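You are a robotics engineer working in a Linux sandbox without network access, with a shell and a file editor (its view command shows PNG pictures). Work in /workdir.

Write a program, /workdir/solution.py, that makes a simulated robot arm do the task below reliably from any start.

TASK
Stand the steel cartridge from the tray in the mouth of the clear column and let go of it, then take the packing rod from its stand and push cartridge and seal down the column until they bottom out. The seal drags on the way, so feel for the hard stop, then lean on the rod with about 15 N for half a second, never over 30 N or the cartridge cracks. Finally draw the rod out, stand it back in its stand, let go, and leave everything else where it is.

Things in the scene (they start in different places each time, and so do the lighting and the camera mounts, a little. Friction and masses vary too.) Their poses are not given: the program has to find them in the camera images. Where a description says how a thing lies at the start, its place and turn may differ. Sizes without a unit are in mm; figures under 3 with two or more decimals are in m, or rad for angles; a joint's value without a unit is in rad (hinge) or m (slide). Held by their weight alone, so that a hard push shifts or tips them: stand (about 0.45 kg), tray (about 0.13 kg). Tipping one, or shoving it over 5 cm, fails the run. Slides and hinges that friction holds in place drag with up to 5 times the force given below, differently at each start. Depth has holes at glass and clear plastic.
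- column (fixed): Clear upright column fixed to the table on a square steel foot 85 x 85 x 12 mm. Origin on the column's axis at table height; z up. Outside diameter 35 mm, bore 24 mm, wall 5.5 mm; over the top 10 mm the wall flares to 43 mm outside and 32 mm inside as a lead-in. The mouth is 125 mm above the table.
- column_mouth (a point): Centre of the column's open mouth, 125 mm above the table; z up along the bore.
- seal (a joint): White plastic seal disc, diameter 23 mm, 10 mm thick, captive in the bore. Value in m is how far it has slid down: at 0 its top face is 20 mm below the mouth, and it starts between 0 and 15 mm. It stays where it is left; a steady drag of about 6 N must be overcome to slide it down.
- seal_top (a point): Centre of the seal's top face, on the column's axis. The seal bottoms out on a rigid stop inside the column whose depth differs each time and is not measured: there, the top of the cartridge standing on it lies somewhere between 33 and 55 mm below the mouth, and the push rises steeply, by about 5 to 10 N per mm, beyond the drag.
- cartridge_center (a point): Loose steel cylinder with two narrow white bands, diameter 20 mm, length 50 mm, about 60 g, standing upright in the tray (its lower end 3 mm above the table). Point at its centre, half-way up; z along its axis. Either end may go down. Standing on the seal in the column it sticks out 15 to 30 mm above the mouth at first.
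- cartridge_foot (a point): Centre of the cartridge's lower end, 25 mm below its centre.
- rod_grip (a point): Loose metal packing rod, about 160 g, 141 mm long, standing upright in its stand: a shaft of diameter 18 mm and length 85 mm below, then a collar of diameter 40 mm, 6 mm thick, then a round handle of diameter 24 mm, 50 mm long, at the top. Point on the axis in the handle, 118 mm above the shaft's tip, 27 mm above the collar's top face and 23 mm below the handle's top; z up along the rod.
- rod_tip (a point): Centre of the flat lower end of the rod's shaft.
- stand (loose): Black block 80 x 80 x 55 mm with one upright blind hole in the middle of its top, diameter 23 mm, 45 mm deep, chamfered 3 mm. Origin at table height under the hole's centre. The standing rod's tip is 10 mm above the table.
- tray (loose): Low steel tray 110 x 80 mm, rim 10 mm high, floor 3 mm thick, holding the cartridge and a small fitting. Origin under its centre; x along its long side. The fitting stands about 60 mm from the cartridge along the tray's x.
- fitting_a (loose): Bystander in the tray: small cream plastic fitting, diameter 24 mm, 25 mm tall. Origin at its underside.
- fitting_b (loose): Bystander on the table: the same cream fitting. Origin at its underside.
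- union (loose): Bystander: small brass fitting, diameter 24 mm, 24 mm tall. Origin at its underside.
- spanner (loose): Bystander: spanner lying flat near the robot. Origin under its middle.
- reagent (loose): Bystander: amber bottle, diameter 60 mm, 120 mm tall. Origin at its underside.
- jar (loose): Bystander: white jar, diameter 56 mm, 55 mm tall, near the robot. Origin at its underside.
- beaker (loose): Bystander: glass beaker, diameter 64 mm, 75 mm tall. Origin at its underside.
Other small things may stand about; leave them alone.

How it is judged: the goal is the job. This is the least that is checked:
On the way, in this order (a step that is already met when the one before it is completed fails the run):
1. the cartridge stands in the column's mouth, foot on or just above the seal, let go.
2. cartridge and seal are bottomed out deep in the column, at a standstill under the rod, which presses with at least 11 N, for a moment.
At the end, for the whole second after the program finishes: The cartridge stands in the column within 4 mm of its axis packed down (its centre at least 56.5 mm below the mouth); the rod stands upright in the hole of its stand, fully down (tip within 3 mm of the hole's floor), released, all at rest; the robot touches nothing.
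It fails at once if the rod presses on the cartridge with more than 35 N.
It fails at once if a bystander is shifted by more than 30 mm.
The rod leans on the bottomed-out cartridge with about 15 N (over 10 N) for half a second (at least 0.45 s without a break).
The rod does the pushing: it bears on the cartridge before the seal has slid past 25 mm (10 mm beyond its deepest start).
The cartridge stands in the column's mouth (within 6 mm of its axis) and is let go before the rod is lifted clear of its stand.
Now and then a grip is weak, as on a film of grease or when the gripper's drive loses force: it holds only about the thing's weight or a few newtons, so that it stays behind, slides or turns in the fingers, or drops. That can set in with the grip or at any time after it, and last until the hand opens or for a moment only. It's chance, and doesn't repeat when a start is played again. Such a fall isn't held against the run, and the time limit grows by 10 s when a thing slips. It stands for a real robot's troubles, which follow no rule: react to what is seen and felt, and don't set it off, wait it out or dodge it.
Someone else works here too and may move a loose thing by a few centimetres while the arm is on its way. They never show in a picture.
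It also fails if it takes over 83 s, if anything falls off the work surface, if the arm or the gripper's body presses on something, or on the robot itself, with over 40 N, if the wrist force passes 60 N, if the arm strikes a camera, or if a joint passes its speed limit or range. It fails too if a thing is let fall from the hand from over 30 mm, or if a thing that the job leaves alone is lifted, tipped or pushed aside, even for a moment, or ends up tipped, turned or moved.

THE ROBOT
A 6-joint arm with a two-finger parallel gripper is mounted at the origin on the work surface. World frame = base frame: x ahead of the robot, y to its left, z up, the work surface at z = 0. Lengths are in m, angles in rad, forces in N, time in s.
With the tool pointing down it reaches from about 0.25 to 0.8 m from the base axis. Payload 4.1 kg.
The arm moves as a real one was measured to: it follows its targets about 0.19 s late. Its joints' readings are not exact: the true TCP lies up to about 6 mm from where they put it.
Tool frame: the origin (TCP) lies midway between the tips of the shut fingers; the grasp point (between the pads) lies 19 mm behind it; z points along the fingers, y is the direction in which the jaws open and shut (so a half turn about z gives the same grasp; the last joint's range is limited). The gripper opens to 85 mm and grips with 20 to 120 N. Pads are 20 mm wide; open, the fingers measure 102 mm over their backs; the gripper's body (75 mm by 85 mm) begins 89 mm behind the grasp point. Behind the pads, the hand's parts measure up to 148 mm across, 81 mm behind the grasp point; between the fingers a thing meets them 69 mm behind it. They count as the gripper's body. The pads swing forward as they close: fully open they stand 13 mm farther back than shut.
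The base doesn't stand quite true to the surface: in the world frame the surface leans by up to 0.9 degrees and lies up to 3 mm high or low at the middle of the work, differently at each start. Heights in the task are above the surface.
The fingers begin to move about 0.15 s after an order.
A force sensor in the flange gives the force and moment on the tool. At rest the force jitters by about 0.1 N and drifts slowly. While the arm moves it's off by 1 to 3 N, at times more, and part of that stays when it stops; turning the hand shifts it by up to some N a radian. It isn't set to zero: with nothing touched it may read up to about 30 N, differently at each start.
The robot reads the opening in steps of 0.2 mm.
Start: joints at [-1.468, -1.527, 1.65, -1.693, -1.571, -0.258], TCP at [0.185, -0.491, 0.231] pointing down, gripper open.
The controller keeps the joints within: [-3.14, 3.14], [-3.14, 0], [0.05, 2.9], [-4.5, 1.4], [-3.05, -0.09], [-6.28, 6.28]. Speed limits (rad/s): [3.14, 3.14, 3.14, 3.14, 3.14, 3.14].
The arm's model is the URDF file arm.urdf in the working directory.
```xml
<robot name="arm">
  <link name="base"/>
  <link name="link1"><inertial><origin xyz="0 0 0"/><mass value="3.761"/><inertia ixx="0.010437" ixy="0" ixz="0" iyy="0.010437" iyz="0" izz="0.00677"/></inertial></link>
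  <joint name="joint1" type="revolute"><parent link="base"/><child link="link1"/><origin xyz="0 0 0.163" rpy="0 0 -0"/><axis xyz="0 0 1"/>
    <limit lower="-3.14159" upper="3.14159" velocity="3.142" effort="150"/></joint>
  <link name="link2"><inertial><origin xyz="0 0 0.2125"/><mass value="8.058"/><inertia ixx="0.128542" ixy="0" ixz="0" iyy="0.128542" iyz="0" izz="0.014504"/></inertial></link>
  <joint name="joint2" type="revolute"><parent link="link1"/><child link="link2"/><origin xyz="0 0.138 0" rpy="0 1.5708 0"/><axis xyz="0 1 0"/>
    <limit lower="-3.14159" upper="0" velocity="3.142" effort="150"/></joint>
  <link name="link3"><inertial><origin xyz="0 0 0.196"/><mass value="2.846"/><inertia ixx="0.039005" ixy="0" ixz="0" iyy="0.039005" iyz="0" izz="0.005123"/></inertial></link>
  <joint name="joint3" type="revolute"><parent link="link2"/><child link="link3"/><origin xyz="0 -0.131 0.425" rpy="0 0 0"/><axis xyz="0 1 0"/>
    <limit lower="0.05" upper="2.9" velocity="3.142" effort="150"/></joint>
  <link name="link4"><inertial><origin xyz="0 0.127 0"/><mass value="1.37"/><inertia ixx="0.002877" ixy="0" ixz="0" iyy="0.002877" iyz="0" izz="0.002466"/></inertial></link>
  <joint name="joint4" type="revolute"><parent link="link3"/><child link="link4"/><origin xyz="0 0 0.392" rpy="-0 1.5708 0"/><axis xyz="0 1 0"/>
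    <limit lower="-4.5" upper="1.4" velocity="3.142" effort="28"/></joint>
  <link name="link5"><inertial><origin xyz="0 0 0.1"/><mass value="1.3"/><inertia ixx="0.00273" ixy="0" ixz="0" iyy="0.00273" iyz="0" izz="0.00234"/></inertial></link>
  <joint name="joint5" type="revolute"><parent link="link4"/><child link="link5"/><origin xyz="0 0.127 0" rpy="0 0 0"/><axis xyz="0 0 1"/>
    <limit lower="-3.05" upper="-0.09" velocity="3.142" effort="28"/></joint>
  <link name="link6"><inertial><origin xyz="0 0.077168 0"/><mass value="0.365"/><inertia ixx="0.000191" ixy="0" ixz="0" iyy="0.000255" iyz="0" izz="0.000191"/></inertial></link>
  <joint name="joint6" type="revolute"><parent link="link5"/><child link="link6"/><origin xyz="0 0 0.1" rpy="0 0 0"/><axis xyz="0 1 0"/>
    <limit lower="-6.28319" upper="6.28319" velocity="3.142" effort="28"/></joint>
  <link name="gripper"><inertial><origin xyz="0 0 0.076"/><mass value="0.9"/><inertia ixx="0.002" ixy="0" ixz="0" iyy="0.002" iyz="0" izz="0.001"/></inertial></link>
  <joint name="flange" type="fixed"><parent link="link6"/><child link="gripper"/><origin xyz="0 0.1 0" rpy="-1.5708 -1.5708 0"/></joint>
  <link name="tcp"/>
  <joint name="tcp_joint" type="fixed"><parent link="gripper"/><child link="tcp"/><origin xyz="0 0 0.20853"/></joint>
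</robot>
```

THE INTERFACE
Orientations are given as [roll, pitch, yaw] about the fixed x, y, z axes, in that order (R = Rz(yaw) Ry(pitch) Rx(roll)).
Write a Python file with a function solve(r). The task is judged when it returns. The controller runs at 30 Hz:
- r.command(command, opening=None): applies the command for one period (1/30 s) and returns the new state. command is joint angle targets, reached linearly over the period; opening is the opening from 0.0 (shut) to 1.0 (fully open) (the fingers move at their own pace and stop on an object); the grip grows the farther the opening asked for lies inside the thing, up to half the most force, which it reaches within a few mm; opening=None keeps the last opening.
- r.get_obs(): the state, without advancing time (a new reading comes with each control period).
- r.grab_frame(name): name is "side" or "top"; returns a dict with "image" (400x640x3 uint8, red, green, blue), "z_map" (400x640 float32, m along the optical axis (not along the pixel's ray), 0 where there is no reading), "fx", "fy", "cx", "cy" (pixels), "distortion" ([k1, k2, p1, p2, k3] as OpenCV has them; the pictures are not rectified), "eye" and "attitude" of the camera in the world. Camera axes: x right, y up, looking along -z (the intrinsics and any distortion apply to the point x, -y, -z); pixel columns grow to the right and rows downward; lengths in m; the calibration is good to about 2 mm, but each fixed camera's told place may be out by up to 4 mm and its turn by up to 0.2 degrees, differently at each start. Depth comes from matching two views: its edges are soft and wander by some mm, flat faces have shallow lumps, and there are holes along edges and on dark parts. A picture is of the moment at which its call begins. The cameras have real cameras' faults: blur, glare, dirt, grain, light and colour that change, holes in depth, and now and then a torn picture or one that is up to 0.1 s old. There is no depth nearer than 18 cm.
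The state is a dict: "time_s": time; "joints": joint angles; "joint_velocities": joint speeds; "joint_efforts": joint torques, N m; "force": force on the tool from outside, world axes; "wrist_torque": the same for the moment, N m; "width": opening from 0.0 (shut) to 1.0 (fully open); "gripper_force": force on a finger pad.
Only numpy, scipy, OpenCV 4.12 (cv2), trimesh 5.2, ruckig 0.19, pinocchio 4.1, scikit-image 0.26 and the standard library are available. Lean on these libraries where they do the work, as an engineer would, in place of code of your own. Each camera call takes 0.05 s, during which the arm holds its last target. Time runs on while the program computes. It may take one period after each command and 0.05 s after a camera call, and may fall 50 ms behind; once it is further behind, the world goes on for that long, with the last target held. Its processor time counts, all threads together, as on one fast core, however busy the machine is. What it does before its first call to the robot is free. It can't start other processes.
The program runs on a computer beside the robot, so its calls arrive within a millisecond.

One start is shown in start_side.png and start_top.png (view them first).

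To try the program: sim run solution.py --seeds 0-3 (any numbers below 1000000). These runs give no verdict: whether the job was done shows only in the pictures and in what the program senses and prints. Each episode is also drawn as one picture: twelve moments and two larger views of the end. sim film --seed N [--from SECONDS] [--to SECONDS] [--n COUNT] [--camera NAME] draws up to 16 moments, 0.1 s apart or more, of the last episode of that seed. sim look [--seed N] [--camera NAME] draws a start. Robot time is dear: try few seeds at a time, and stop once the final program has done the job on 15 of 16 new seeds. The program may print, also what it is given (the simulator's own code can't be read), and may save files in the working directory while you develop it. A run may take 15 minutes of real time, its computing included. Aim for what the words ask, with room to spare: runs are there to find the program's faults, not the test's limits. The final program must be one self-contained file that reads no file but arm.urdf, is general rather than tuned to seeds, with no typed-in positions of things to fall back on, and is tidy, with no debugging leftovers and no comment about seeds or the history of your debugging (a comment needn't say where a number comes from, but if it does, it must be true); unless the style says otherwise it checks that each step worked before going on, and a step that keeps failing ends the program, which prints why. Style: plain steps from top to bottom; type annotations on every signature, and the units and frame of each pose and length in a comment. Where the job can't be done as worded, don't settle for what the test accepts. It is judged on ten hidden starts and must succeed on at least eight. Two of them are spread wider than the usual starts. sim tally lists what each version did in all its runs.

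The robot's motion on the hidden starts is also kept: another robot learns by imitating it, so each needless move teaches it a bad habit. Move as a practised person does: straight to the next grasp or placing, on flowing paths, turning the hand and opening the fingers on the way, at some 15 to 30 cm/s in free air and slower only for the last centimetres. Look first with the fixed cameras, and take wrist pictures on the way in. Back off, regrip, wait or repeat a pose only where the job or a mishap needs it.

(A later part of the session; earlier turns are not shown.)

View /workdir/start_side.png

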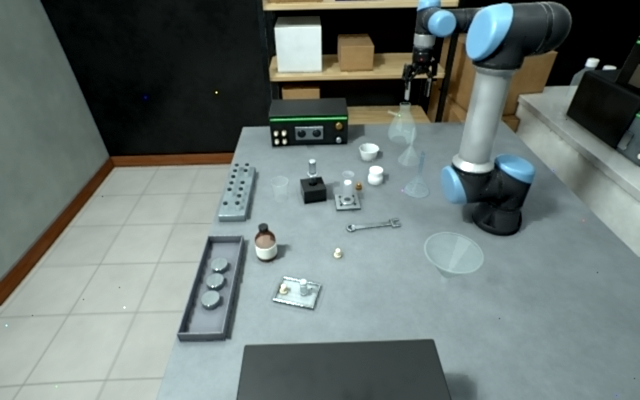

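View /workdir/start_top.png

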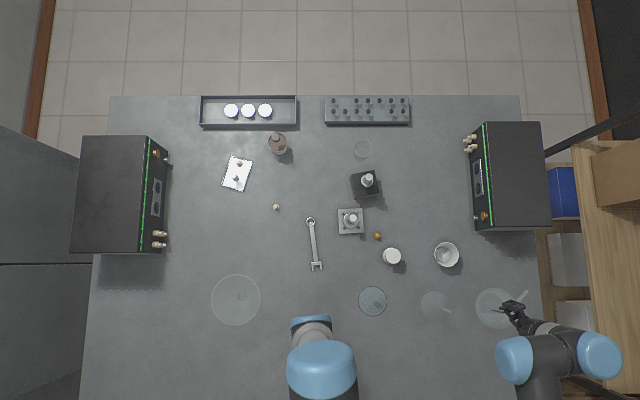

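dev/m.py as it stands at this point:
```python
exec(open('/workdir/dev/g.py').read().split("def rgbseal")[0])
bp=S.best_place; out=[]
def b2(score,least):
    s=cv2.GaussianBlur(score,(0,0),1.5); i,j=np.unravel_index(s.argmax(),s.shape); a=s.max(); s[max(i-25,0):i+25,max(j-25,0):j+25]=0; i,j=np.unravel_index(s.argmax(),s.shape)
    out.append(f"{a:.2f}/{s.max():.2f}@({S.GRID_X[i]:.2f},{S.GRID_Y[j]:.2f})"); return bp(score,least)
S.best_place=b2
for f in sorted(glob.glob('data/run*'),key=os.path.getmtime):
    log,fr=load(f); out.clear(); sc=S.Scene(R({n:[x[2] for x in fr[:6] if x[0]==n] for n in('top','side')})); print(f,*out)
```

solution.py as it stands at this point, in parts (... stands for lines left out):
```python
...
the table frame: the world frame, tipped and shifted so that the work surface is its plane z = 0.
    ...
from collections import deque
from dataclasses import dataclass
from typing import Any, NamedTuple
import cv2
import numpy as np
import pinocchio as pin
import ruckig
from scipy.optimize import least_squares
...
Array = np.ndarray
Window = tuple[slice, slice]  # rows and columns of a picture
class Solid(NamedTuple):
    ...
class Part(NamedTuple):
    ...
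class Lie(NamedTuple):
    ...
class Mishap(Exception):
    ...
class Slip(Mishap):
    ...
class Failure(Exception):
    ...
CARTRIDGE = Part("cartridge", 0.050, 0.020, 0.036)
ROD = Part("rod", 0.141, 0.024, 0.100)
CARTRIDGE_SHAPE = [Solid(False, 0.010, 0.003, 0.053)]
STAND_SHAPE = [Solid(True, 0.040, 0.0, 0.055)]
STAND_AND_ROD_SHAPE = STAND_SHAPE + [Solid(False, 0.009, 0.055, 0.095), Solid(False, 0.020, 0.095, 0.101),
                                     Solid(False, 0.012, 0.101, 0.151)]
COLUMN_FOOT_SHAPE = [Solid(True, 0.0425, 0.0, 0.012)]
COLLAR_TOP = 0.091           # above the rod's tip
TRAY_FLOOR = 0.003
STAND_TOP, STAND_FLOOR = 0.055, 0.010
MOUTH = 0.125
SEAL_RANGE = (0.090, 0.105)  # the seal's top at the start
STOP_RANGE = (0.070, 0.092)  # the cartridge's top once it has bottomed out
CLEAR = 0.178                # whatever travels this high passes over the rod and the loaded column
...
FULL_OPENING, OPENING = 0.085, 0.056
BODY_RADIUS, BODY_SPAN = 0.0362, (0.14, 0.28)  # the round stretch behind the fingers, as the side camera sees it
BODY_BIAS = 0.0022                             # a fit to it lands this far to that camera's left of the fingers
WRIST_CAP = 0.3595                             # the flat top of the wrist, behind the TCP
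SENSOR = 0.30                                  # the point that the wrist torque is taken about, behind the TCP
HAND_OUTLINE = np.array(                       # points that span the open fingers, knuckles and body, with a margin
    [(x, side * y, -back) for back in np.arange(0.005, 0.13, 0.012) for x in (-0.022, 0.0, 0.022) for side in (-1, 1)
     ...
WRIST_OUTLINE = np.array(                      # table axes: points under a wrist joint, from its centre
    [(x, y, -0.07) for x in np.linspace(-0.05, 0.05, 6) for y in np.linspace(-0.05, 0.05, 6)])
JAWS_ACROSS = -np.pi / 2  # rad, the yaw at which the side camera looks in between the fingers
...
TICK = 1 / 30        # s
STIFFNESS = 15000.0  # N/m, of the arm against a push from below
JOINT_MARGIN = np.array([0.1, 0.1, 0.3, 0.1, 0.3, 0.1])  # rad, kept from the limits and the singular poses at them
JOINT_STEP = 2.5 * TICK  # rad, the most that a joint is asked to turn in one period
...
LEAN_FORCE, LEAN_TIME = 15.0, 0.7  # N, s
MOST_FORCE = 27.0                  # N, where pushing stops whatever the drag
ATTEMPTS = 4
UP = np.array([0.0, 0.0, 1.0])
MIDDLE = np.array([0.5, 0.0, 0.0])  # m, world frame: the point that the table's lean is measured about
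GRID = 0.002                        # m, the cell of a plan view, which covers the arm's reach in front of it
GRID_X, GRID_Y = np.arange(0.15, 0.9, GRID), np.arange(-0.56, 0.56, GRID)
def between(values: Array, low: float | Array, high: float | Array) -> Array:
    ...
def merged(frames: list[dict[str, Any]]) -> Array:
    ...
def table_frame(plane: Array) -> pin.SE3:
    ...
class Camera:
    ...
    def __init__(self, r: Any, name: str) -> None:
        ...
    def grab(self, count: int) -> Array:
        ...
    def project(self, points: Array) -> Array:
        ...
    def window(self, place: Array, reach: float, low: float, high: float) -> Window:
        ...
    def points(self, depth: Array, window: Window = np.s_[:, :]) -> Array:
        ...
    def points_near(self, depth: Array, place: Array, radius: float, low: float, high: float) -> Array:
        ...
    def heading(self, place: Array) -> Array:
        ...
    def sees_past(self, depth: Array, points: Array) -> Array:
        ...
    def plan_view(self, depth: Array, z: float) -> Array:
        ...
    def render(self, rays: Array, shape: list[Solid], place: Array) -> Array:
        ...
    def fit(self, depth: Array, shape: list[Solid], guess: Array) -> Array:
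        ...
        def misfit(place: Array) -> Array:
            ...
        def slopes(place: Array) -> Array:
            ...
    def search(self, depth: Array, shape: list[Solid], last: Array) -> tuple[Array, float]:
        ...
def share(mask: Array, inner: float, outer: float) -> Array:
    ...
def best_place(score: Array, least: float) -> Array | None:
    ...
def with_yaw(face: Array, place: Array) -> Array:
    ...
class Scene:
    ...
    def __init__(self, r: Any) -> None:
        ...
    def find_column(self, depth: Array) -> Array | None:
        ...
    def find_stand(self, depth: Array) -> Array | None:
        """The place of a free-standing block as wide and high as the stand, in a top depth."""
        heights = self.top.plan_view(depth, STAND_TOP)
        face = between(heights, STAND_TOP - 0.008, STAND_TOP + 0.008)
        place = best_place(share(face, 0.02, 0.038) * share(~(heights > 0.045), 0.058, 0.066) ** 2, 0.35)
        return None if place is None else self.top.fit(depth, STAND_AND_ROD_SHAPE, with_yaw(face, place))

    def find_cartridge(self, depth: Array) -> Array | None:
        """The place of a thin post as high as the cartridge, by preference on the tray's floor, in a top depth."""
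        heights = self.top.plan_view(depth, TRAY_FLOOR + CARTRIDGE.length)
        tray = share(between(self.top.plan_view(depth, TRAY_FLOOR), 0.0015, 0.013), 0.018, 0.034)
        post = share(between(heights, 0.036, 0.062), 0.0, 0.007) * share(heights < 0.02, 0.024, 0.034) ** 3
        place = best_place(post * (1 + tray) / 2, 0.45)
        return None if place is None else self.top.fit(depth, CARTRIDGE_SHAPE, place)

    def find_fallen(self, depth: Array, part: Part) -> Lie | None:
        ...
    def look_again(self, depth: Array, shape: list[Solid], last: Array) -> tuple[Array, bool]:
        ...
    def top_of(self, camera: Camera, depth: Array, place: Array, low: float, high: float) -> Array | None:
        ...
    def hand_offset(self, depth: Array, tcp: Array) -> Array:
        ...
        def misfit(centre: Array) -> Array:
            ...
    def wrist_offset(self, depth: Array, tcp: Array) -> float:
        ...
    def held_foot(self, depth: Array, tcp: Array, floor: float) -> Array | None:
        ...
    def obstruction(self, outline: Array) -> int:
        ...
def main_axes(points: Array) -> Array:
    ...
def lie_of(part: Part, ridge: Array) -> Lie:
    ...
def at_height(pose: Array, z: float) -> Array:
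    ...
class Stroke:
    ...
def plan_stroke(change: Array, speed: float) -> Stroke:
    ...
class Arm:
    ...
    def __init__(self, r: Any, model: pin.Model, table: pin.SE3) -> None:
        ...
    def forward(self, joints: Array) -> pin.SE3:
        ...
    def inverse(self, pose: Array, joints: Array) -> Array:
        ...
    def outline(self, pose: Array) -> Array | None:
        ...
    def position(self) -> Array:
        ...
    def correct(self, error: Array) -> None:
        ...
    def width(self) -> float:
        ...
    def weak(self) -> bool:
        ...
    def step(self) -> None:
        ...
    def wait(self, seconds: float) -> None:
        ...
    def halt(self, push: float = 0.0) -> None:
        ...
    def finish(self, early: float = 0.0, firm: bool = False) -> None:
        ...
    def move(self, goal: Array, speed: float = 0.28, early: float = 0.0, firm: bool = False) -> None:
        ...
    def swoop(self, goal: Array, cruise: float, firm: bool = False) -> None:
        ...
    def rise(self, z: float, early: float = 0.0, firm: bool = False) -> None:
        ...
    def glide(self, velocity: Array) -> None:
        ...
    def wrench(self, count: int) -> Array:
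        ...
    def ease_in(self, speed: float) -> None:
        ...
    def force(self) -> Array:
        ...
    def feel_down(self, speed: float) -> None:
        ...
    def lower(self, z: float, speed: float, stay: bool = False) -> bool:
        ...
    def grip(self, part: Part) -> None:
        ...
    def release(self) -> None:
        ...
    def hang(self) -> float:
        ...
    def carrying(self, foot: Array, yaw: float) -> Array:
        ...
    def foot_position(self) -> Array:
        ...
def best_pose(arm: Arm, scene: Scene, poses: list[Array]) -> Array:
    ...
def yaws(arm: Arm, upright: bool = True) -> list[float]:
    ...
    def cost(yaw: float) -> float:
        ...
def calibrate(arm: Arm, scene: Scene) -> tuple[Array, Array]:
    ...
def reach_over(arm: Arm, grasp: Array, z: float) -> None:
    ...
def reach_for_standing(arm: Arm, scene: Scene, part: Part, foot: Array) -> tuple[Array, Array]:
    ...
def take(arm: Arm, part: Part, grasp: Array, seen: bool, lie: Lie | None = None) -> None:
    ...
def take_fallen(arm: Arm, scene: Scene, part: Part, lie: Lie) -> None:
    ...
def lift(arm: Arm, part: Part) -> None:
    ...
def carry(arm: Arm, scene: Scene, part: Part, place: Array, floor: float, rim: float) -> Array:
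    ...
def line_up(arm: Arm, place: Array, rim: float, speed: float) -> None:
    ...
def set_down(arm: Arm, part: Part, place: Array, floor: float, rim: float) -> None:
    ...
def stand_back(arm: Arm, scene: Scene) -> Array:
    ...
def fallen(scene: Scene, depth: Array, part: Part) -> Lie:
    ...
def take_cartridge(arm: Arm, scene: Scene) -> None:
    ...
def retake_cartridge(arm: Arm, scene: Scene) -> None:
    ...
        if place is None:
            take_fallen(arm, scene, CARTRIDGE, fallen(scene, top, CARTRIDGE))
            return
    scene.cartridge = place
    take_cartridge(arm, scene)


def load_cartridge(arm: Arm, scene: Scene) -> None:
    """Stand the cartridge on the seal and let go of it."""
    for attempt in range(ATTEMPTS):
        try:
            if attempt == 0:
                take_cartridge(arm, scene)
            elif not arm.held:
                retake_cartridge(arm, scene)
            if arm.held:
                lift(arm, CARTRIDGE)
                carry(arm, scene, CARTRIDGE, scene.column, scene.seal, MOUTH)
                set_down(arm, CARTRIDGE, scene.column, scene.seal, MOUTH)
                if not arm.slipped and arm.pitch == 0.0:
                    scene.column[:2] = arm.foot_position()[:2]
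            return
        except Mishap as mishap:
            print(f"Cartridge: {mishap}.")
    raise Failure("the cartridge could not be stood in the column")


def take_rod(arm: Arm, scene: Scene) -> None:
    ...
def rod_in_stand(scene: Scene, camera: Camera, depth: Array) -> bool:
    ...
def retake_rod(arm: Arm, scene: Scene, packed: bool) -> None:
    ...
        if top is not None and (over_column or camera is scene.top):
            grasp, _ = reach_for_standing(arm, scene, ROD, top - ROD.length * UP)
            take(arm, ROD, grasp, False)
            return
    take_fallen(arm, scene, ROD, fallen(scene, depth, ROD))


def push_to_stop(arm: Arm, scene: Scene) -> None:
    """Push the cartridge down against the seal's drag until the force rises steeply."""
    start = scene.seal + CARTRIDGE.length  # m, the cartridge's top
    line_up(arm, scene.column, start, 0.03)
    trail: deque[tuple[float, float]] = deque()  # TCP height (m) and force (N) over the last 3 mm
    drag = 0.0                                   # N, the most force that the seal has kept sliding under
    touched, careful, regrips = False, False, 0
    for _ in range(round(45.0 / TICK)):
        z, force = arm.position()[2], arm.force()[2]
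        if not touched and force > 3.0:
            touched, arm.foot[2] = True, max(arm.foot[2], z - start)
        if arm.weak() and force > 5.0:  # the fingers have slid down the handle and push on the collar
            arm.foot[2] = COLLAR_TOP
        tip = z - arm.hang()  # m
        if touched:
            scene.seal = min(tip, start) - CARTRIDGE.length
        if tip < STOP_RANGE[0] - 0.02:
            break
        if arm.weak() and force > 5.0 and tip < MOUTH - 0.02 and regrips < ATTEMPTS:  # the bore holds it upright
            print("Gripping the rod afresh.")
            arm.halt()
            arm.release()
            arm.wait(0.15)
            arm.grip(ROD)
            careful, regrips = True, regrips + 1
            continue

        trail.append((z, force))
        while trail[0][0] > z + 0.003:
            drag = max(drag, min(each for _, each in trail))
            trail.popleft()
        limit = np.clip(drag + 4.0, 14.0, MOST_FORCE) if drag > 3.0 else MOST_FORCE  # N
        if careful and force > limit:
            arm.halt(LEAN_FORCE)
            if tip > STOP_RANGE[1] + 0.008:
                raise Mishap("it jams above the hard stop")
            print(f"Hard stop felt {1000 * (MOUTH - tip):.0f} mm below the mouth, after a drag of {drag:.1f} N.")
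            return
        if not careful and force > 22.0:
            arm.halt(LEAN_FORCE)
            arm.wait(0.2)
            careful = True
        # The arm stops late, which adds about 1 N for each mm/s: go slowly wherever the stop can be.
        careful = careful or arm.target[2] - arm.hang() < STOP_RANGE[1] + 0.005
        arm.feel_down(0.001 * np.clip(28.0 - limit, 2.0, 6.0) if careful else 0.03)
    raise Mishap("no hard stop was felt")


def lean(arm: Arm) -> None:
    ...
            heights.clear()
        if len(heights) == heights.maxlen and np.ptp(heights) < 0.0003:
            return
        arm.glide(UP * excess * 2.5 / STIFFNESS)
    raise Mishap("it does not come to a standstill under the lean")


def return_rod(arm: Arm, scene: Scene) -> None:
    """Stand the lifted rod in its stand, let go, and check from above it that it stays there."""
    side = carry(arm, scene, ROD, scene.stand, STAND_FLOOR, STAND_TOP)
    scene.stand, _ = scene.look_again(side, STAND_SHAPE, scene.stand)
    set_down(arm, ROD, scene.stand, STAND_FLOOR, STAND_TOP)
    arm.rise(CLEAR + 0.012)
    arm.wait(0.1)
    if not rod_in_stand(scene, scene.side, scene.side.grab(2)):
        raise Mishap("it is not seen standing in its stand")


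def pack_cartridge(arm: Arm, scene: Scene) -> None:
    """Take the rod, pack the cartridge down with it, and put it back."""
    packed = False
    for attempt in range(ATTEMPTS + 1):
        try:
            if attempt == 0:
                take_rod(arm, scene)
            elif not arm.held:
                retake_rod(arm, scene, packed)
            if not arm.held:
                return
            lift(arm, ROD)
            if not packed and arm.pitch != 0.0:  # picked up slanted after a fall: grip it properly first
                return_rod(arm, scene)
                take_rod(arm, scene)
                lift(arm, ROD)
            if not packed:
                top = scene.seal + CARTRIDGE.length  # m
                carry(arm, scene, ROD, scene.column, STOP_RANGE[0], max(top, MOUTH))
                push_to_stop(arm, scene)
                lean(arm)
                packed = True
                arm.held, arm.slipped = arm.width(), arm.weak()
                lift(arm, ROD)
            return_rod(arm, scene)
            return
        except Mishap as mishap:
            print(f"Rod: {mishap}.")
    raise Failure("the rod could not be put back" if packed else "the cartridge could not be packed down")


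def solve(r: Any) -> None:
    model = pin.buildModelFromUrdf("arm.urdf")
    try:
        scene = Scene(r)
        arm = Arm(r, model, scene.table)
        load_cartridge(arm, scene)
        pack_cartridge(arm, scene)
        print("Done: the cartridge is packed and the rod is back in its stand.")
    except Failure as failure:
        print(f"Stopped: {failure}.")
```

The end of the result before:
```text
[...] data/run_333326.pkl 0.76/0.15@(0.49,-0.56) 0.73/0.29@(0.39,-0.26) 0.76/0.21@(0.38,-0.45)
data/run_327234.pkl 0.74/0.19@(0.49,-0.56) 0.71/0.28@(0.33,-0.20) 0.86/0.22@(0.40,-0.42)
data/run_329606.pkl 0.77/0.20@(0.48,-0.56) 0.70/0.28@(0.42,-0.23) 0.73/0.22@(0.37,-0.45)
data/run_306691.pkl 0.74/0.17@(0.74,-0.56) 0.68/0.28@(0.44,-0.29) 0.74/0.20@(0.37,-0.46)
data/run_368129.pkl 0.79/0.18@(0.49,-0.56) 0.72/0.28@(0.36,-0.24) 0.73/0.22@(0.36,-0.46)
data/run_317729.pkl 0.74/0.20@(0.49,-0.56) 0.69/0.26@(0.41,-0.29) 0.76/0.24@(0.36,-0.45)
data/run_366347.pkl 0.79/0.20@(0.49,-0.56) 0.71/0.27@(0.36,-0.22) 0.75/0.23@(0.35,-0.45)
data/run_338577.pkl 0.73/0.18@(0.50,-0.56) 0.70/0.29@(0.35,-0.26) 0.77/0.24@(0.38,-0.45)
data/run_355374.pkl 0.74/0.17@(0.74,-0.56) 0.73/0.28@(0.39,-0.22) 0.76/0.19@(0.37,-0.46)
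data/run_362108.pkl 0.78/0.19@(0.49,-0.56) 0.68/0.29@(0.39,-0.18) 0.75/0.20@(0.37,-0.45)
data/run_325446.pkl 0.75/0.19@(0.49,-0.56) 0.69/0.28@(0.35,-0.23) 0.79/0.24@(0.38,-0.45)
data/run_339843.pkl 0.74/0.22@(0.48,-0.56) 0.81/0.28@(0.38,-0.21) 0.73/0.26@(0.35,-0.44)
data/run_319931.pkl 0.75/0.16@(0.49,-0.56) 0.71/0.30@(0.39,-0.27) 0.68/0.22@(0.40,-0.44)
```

```bash
cd /workdir; sed -i 's|best_place(post \* (1 + tray) / 2, 0.45)|best_place(post * (1 + tray) / 2, 0.36)|; s|0.058, 0.066) \*\* 2, 0.35)|0.058, 0.066) ** 2, 0.4)|' solution.py
cat > dev/inj2_tail.py <<'E'

def _inject():
    st={'t':None,'over':False}; G=globals()
    def arm_at(name,delay,after=False):
        f=G[name]
        def g(*a):
            if not after and st['t'] is None: st['t']=_R.get_obs()['time_s']+delay
            v=f(*a)
            if after and st['t'] is None: st['t']=_R.get_obs()['time_s']+delay
            return v
        G[name]=g
    def hook(op):
        t=_R.get_obs()['time_s']
        if st['t'] and t>st['t'] and not st['over']:
            if op>0: st['over']=True; return op
            return .2785
        return op
    _R.hook=hook
    if MODE=='push': arm_at('push_to_stop',.6)
    if MODE=='draw': arm_at('lean',.2,True)
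    if MODE=='left':
        f=G['lean']
        def lean(arm):
            f(arm); lf=G['lift']
            def once(arm,part):
                G['lift']=lf; arm.release(); arm.rise(arm.goal[2]+.06); raise Mishap('INJECTED loss')
            G['lift']=once
        G['lean']=lean
    if MODE=='moved':
        f=G['load_cartridge']
        def lc(arm,sc):
            sc.cartridge+=[.025,-.03]; sc.stand[:2]+=[-.03,.025]; f(arm,sc)
        G['load_cartridge']=lc; f2=G['return_rod']
        def rr(arm,sc):
            sc.stand[:2]+=[.02,.035]; f2(arm,sc)
        G['return_rod']=rr
E
i=18; for m in push draw left moved; do cat solution.py dev/rec.py dev/inj2_tail.py > dev/run_$m.py; echo "MODE='$m'" >> dev/run_$m.py; echo "== $m"; sim run dev/run_$m.py --seeds $i; i=$((i+1)); done
```

```text
== push
seed 18: ran (36.67 s, 0.25 s of it while the program computed)
  peaks (forces smoothed over 0.04 s; joint_speed as a share of its limit): {'wrist_N': 18.46, 'joint_speed': 0.24}
  printed:
    [0.6] __init__ col [632.3 310.1] stand [607.6 -31.6] cart [ 616.8 -170.5] seal 100.7
    [3.6] correct [-1.6  1.7 -3.1]
    [3.6] search 0.30 [14.6 -6.9]
    [3.6] look_again UNSEEN
    [9.6] correct [1.3 0.5 1.0]
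    [9.6] held_foot [ -0.2  -1.5 -34.1]
    [11.8] lower touch z 100.5 F [-1.5 -0.6  6.0]
    [12.2] set_down [-0.0  0.7 -0.3]
    [14.7] correct [ 0.1 -0.9 -0.2]
    [14.7] search 0.89 [0.0 0.0]
    [19.1] correct [-0.0  0.7  0.9]
    [19.1] held_foot [  1.2  -1.3 -94.8]
    Gripping the rod afresh.
    Hard stop felt 45 mm below the mouth, after a drag of 12.5 N.
    [28.7] lean peak 19.7
    [31.5] correct [ 0.1 -0.4 -0.6]
    [31.5] held_foot [  -2.6   -0.8 -100.1]
    [31.5] search 0.92 [0.0 0.0]
    [34.0] lower touch z 10.1 F [-1.0  0.2  5.0]
    [34.3] set_down [ 0.0 -0.0  0.0]
    [35.4] top_of [ -1.2   5.0 151.0]
    Done: the cartridge is packed and the rod is back in its stand.
    LOG 321539 end 35.4
seed 18 drawn, picture: /workdir/pics/film_36_18.png
1 run
== draw
seed 19: ran (36.47 s, 0.25 s of it while the program computed)
  peaks (forces smoothed over 0.04 s; joint_speed as a share of its limit): {'wrist_N': 16.28, 'joint_speed': 0.28}
  printed:
    [0.6] __init__ col [ 552.3 -262.9] stand [609.0 -53.3] cart [583.2 382.2] seal 98.3
    [5.1] correct [-0.2  5.6  0.9]
    [5.1] search 0.93 [0.1 2.8]
    [10.6] correct [ 0.8 -1.3 -0.5]
    [10.6] held_foot [  1.4   0.7 -32.5]
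    [13.2] lower touch z 97.3 F [-1.1  1.1  7.5]
    [13.5] set_down [-0.2 -4.3 -1.2]
    [15.7] correct [-0.5  0.4  0.1]
    [15.7] search 0.91 [0.0 0.0]
    [19.6] correct [ 0.3 -0.2 -0.4]
    [19.6] held_foot [  2.0  -2.5 -89.4]
    Hard stop felt 45 mm below the mouth, after a drag of 9.2 N.
    [26.3] lean peak 18.0
    [27.7] lower touch z 79.4 F [-0.0  0.2  4.6]
    Gripping the rod afresh.
    [31.1] correct [-0.6  0.1  0.6]
    [31.1] held_foot [  1.0  -4.1 -96.2]
    [31.1] search 0.93 [0.0 0.0]
    [33.8] lower touch z 9.3 F [-1.6  0.2  8.0]
    [34.1] set_down [ 0.0 -0.0 -0.9]
    [35.2] top_of [  2.8   4.1 151.1]
    Done: the cartridge is packed and the rod is back in its stand.
    LOG 338988 end 35.2
seed 19 drawn, picture: /workdir/pics/film_37_19.png
1 run
== left
seed 20: ran (35.56 s, 0.23 s of it while the program computed)
  peaks (forces smoothed over 0.04 s; joint_speed as a share of its limit): {'wrist_N': 19.44, 'joint_speed': 0.23}
  printed:
    [0.5] __init__ col [505.7 149.6] stand [519.6  -7.1] cart [ 649.4 -177.8] seal 101.1
    [3.7] correct [-4.0 -3.5  3.9]
    [3.7] search 0.85 [0.0 0.0]
    [8.1] correct [ 1.7 -0.1 -0.1]
    [8.1] held_foot [  0.1  -1.2 -32.6]
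    [10.1] lower touch z 101.7 F [-1.0 -0.2  5.6]
    [10.4] set_down [ 0.0 -0.0  0.5]
    [12.3] correct [-0.9  0.5  0.7]
    [12.3] search 0.82 [0.0 0.0]
    [16.0] correct [ 1.0 -0.0 -0.7]
    [16.0] held_foot [  0.7  -5.7 -97.7]
    [17.6] WEAK GRIP
    Gripping the rod afresh.
    Hard stop felt 29 mm below the mouth, after a drag of 12.2 N.
    [22.1] lean peak 21.4
    Rod: INJECTED loss.
    [24.1] top_of None
    [24.1] top_of [  1.5   2.1 227.8]
    [24.8] correct [-0.0 -0.1 -0.0]
    [30.2] correct [-0.9  0.4  0.6]
    [30.2] held_foot [  0.1  -8.5 -96.9]
    [30.2] search 0.90 [0.0 0.0]
    [32.9] lower touch z 9.3 F [-1.6  0.6  9.4]
    [33.2] set_down [ 0.0 -0.0 -0.8]
    [34.3] top_of [ -0.5   2.5 148.4]
    Done: the cartridge is packed and the rod is back in its stand.
    LOG 338193 end 34.3
seed 20 drawn, picture: /workdir/pics/film_38_20.png
1 run
== moved
seed 21: ran (33.37 s, 0.22 s of it while the program computed)
  peaks (forces smoothed over 0.04 s; joint_speed as a share of its limit): {'wrist_N': 19.44, 'joint_speed': 0.23}
  printed:
    [0.5] __init__ col [647.0 -34.1] stand [583.4 284.1] cart [ 616.7 -311.9] seal 102.9
    [3.4] correct [ 2.3  5.1 -0.6]
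    [3.4] search 0.86 [-23.9  31.2]
    [3.4] look_again MOVED [-24.6  31.0]
    [7.9] correct [ 0.6 -0.6  1.7]
    [7.9] held_foot [  2.5  -1.9 -35.4]
    [9.9] lower touch z 105.3 F [-2.0  0.1  7.1]
    [10.2] set_down [0.9 0.4 2.3]
    [10.2] obstruction 5
    [10.2] obstruction 3
    [10.2] best_pose [  0.0 -75.0]
    [12.8] correct [0.4 0.0 0.3]
    [12.8] search 0.83 [ 30.2 -24.1]
    [12.8] look_again MOVED [ 31.1 -25.2]
    [17.6] correct [ 0.2 -0.4 -0.8]
    [17.6] held_foot [  0.9   0.5 -94.8]
    Hard stop felt 40 mm below the mouth, after a drag of 12.8 N.
    [23.8] lean peak 20.9
    [26.7] correct [0.2 0.4 0.6]
    [26.7] held_foot [  -1.9   -3.3 -108.4]
    [26.7] search 0.79 [-21.7 -35.0]
    [26.7] look_again MOVED [-20.3 -34.9]
    [30.7] lower touch z 1.8 F [-0.8 -0.0  4.1]
    [31.0] set_down [ 0.0  0.0 -8.3]
    [32.1] top_of [  0.8   4.2 151.0]
    Done: the cartridge is packed and the rod is back in its stand.
    LOG 365245 end 32.1
seed 21 drawn, picture: /workdir/pics/film_39_21.png
1 run
```

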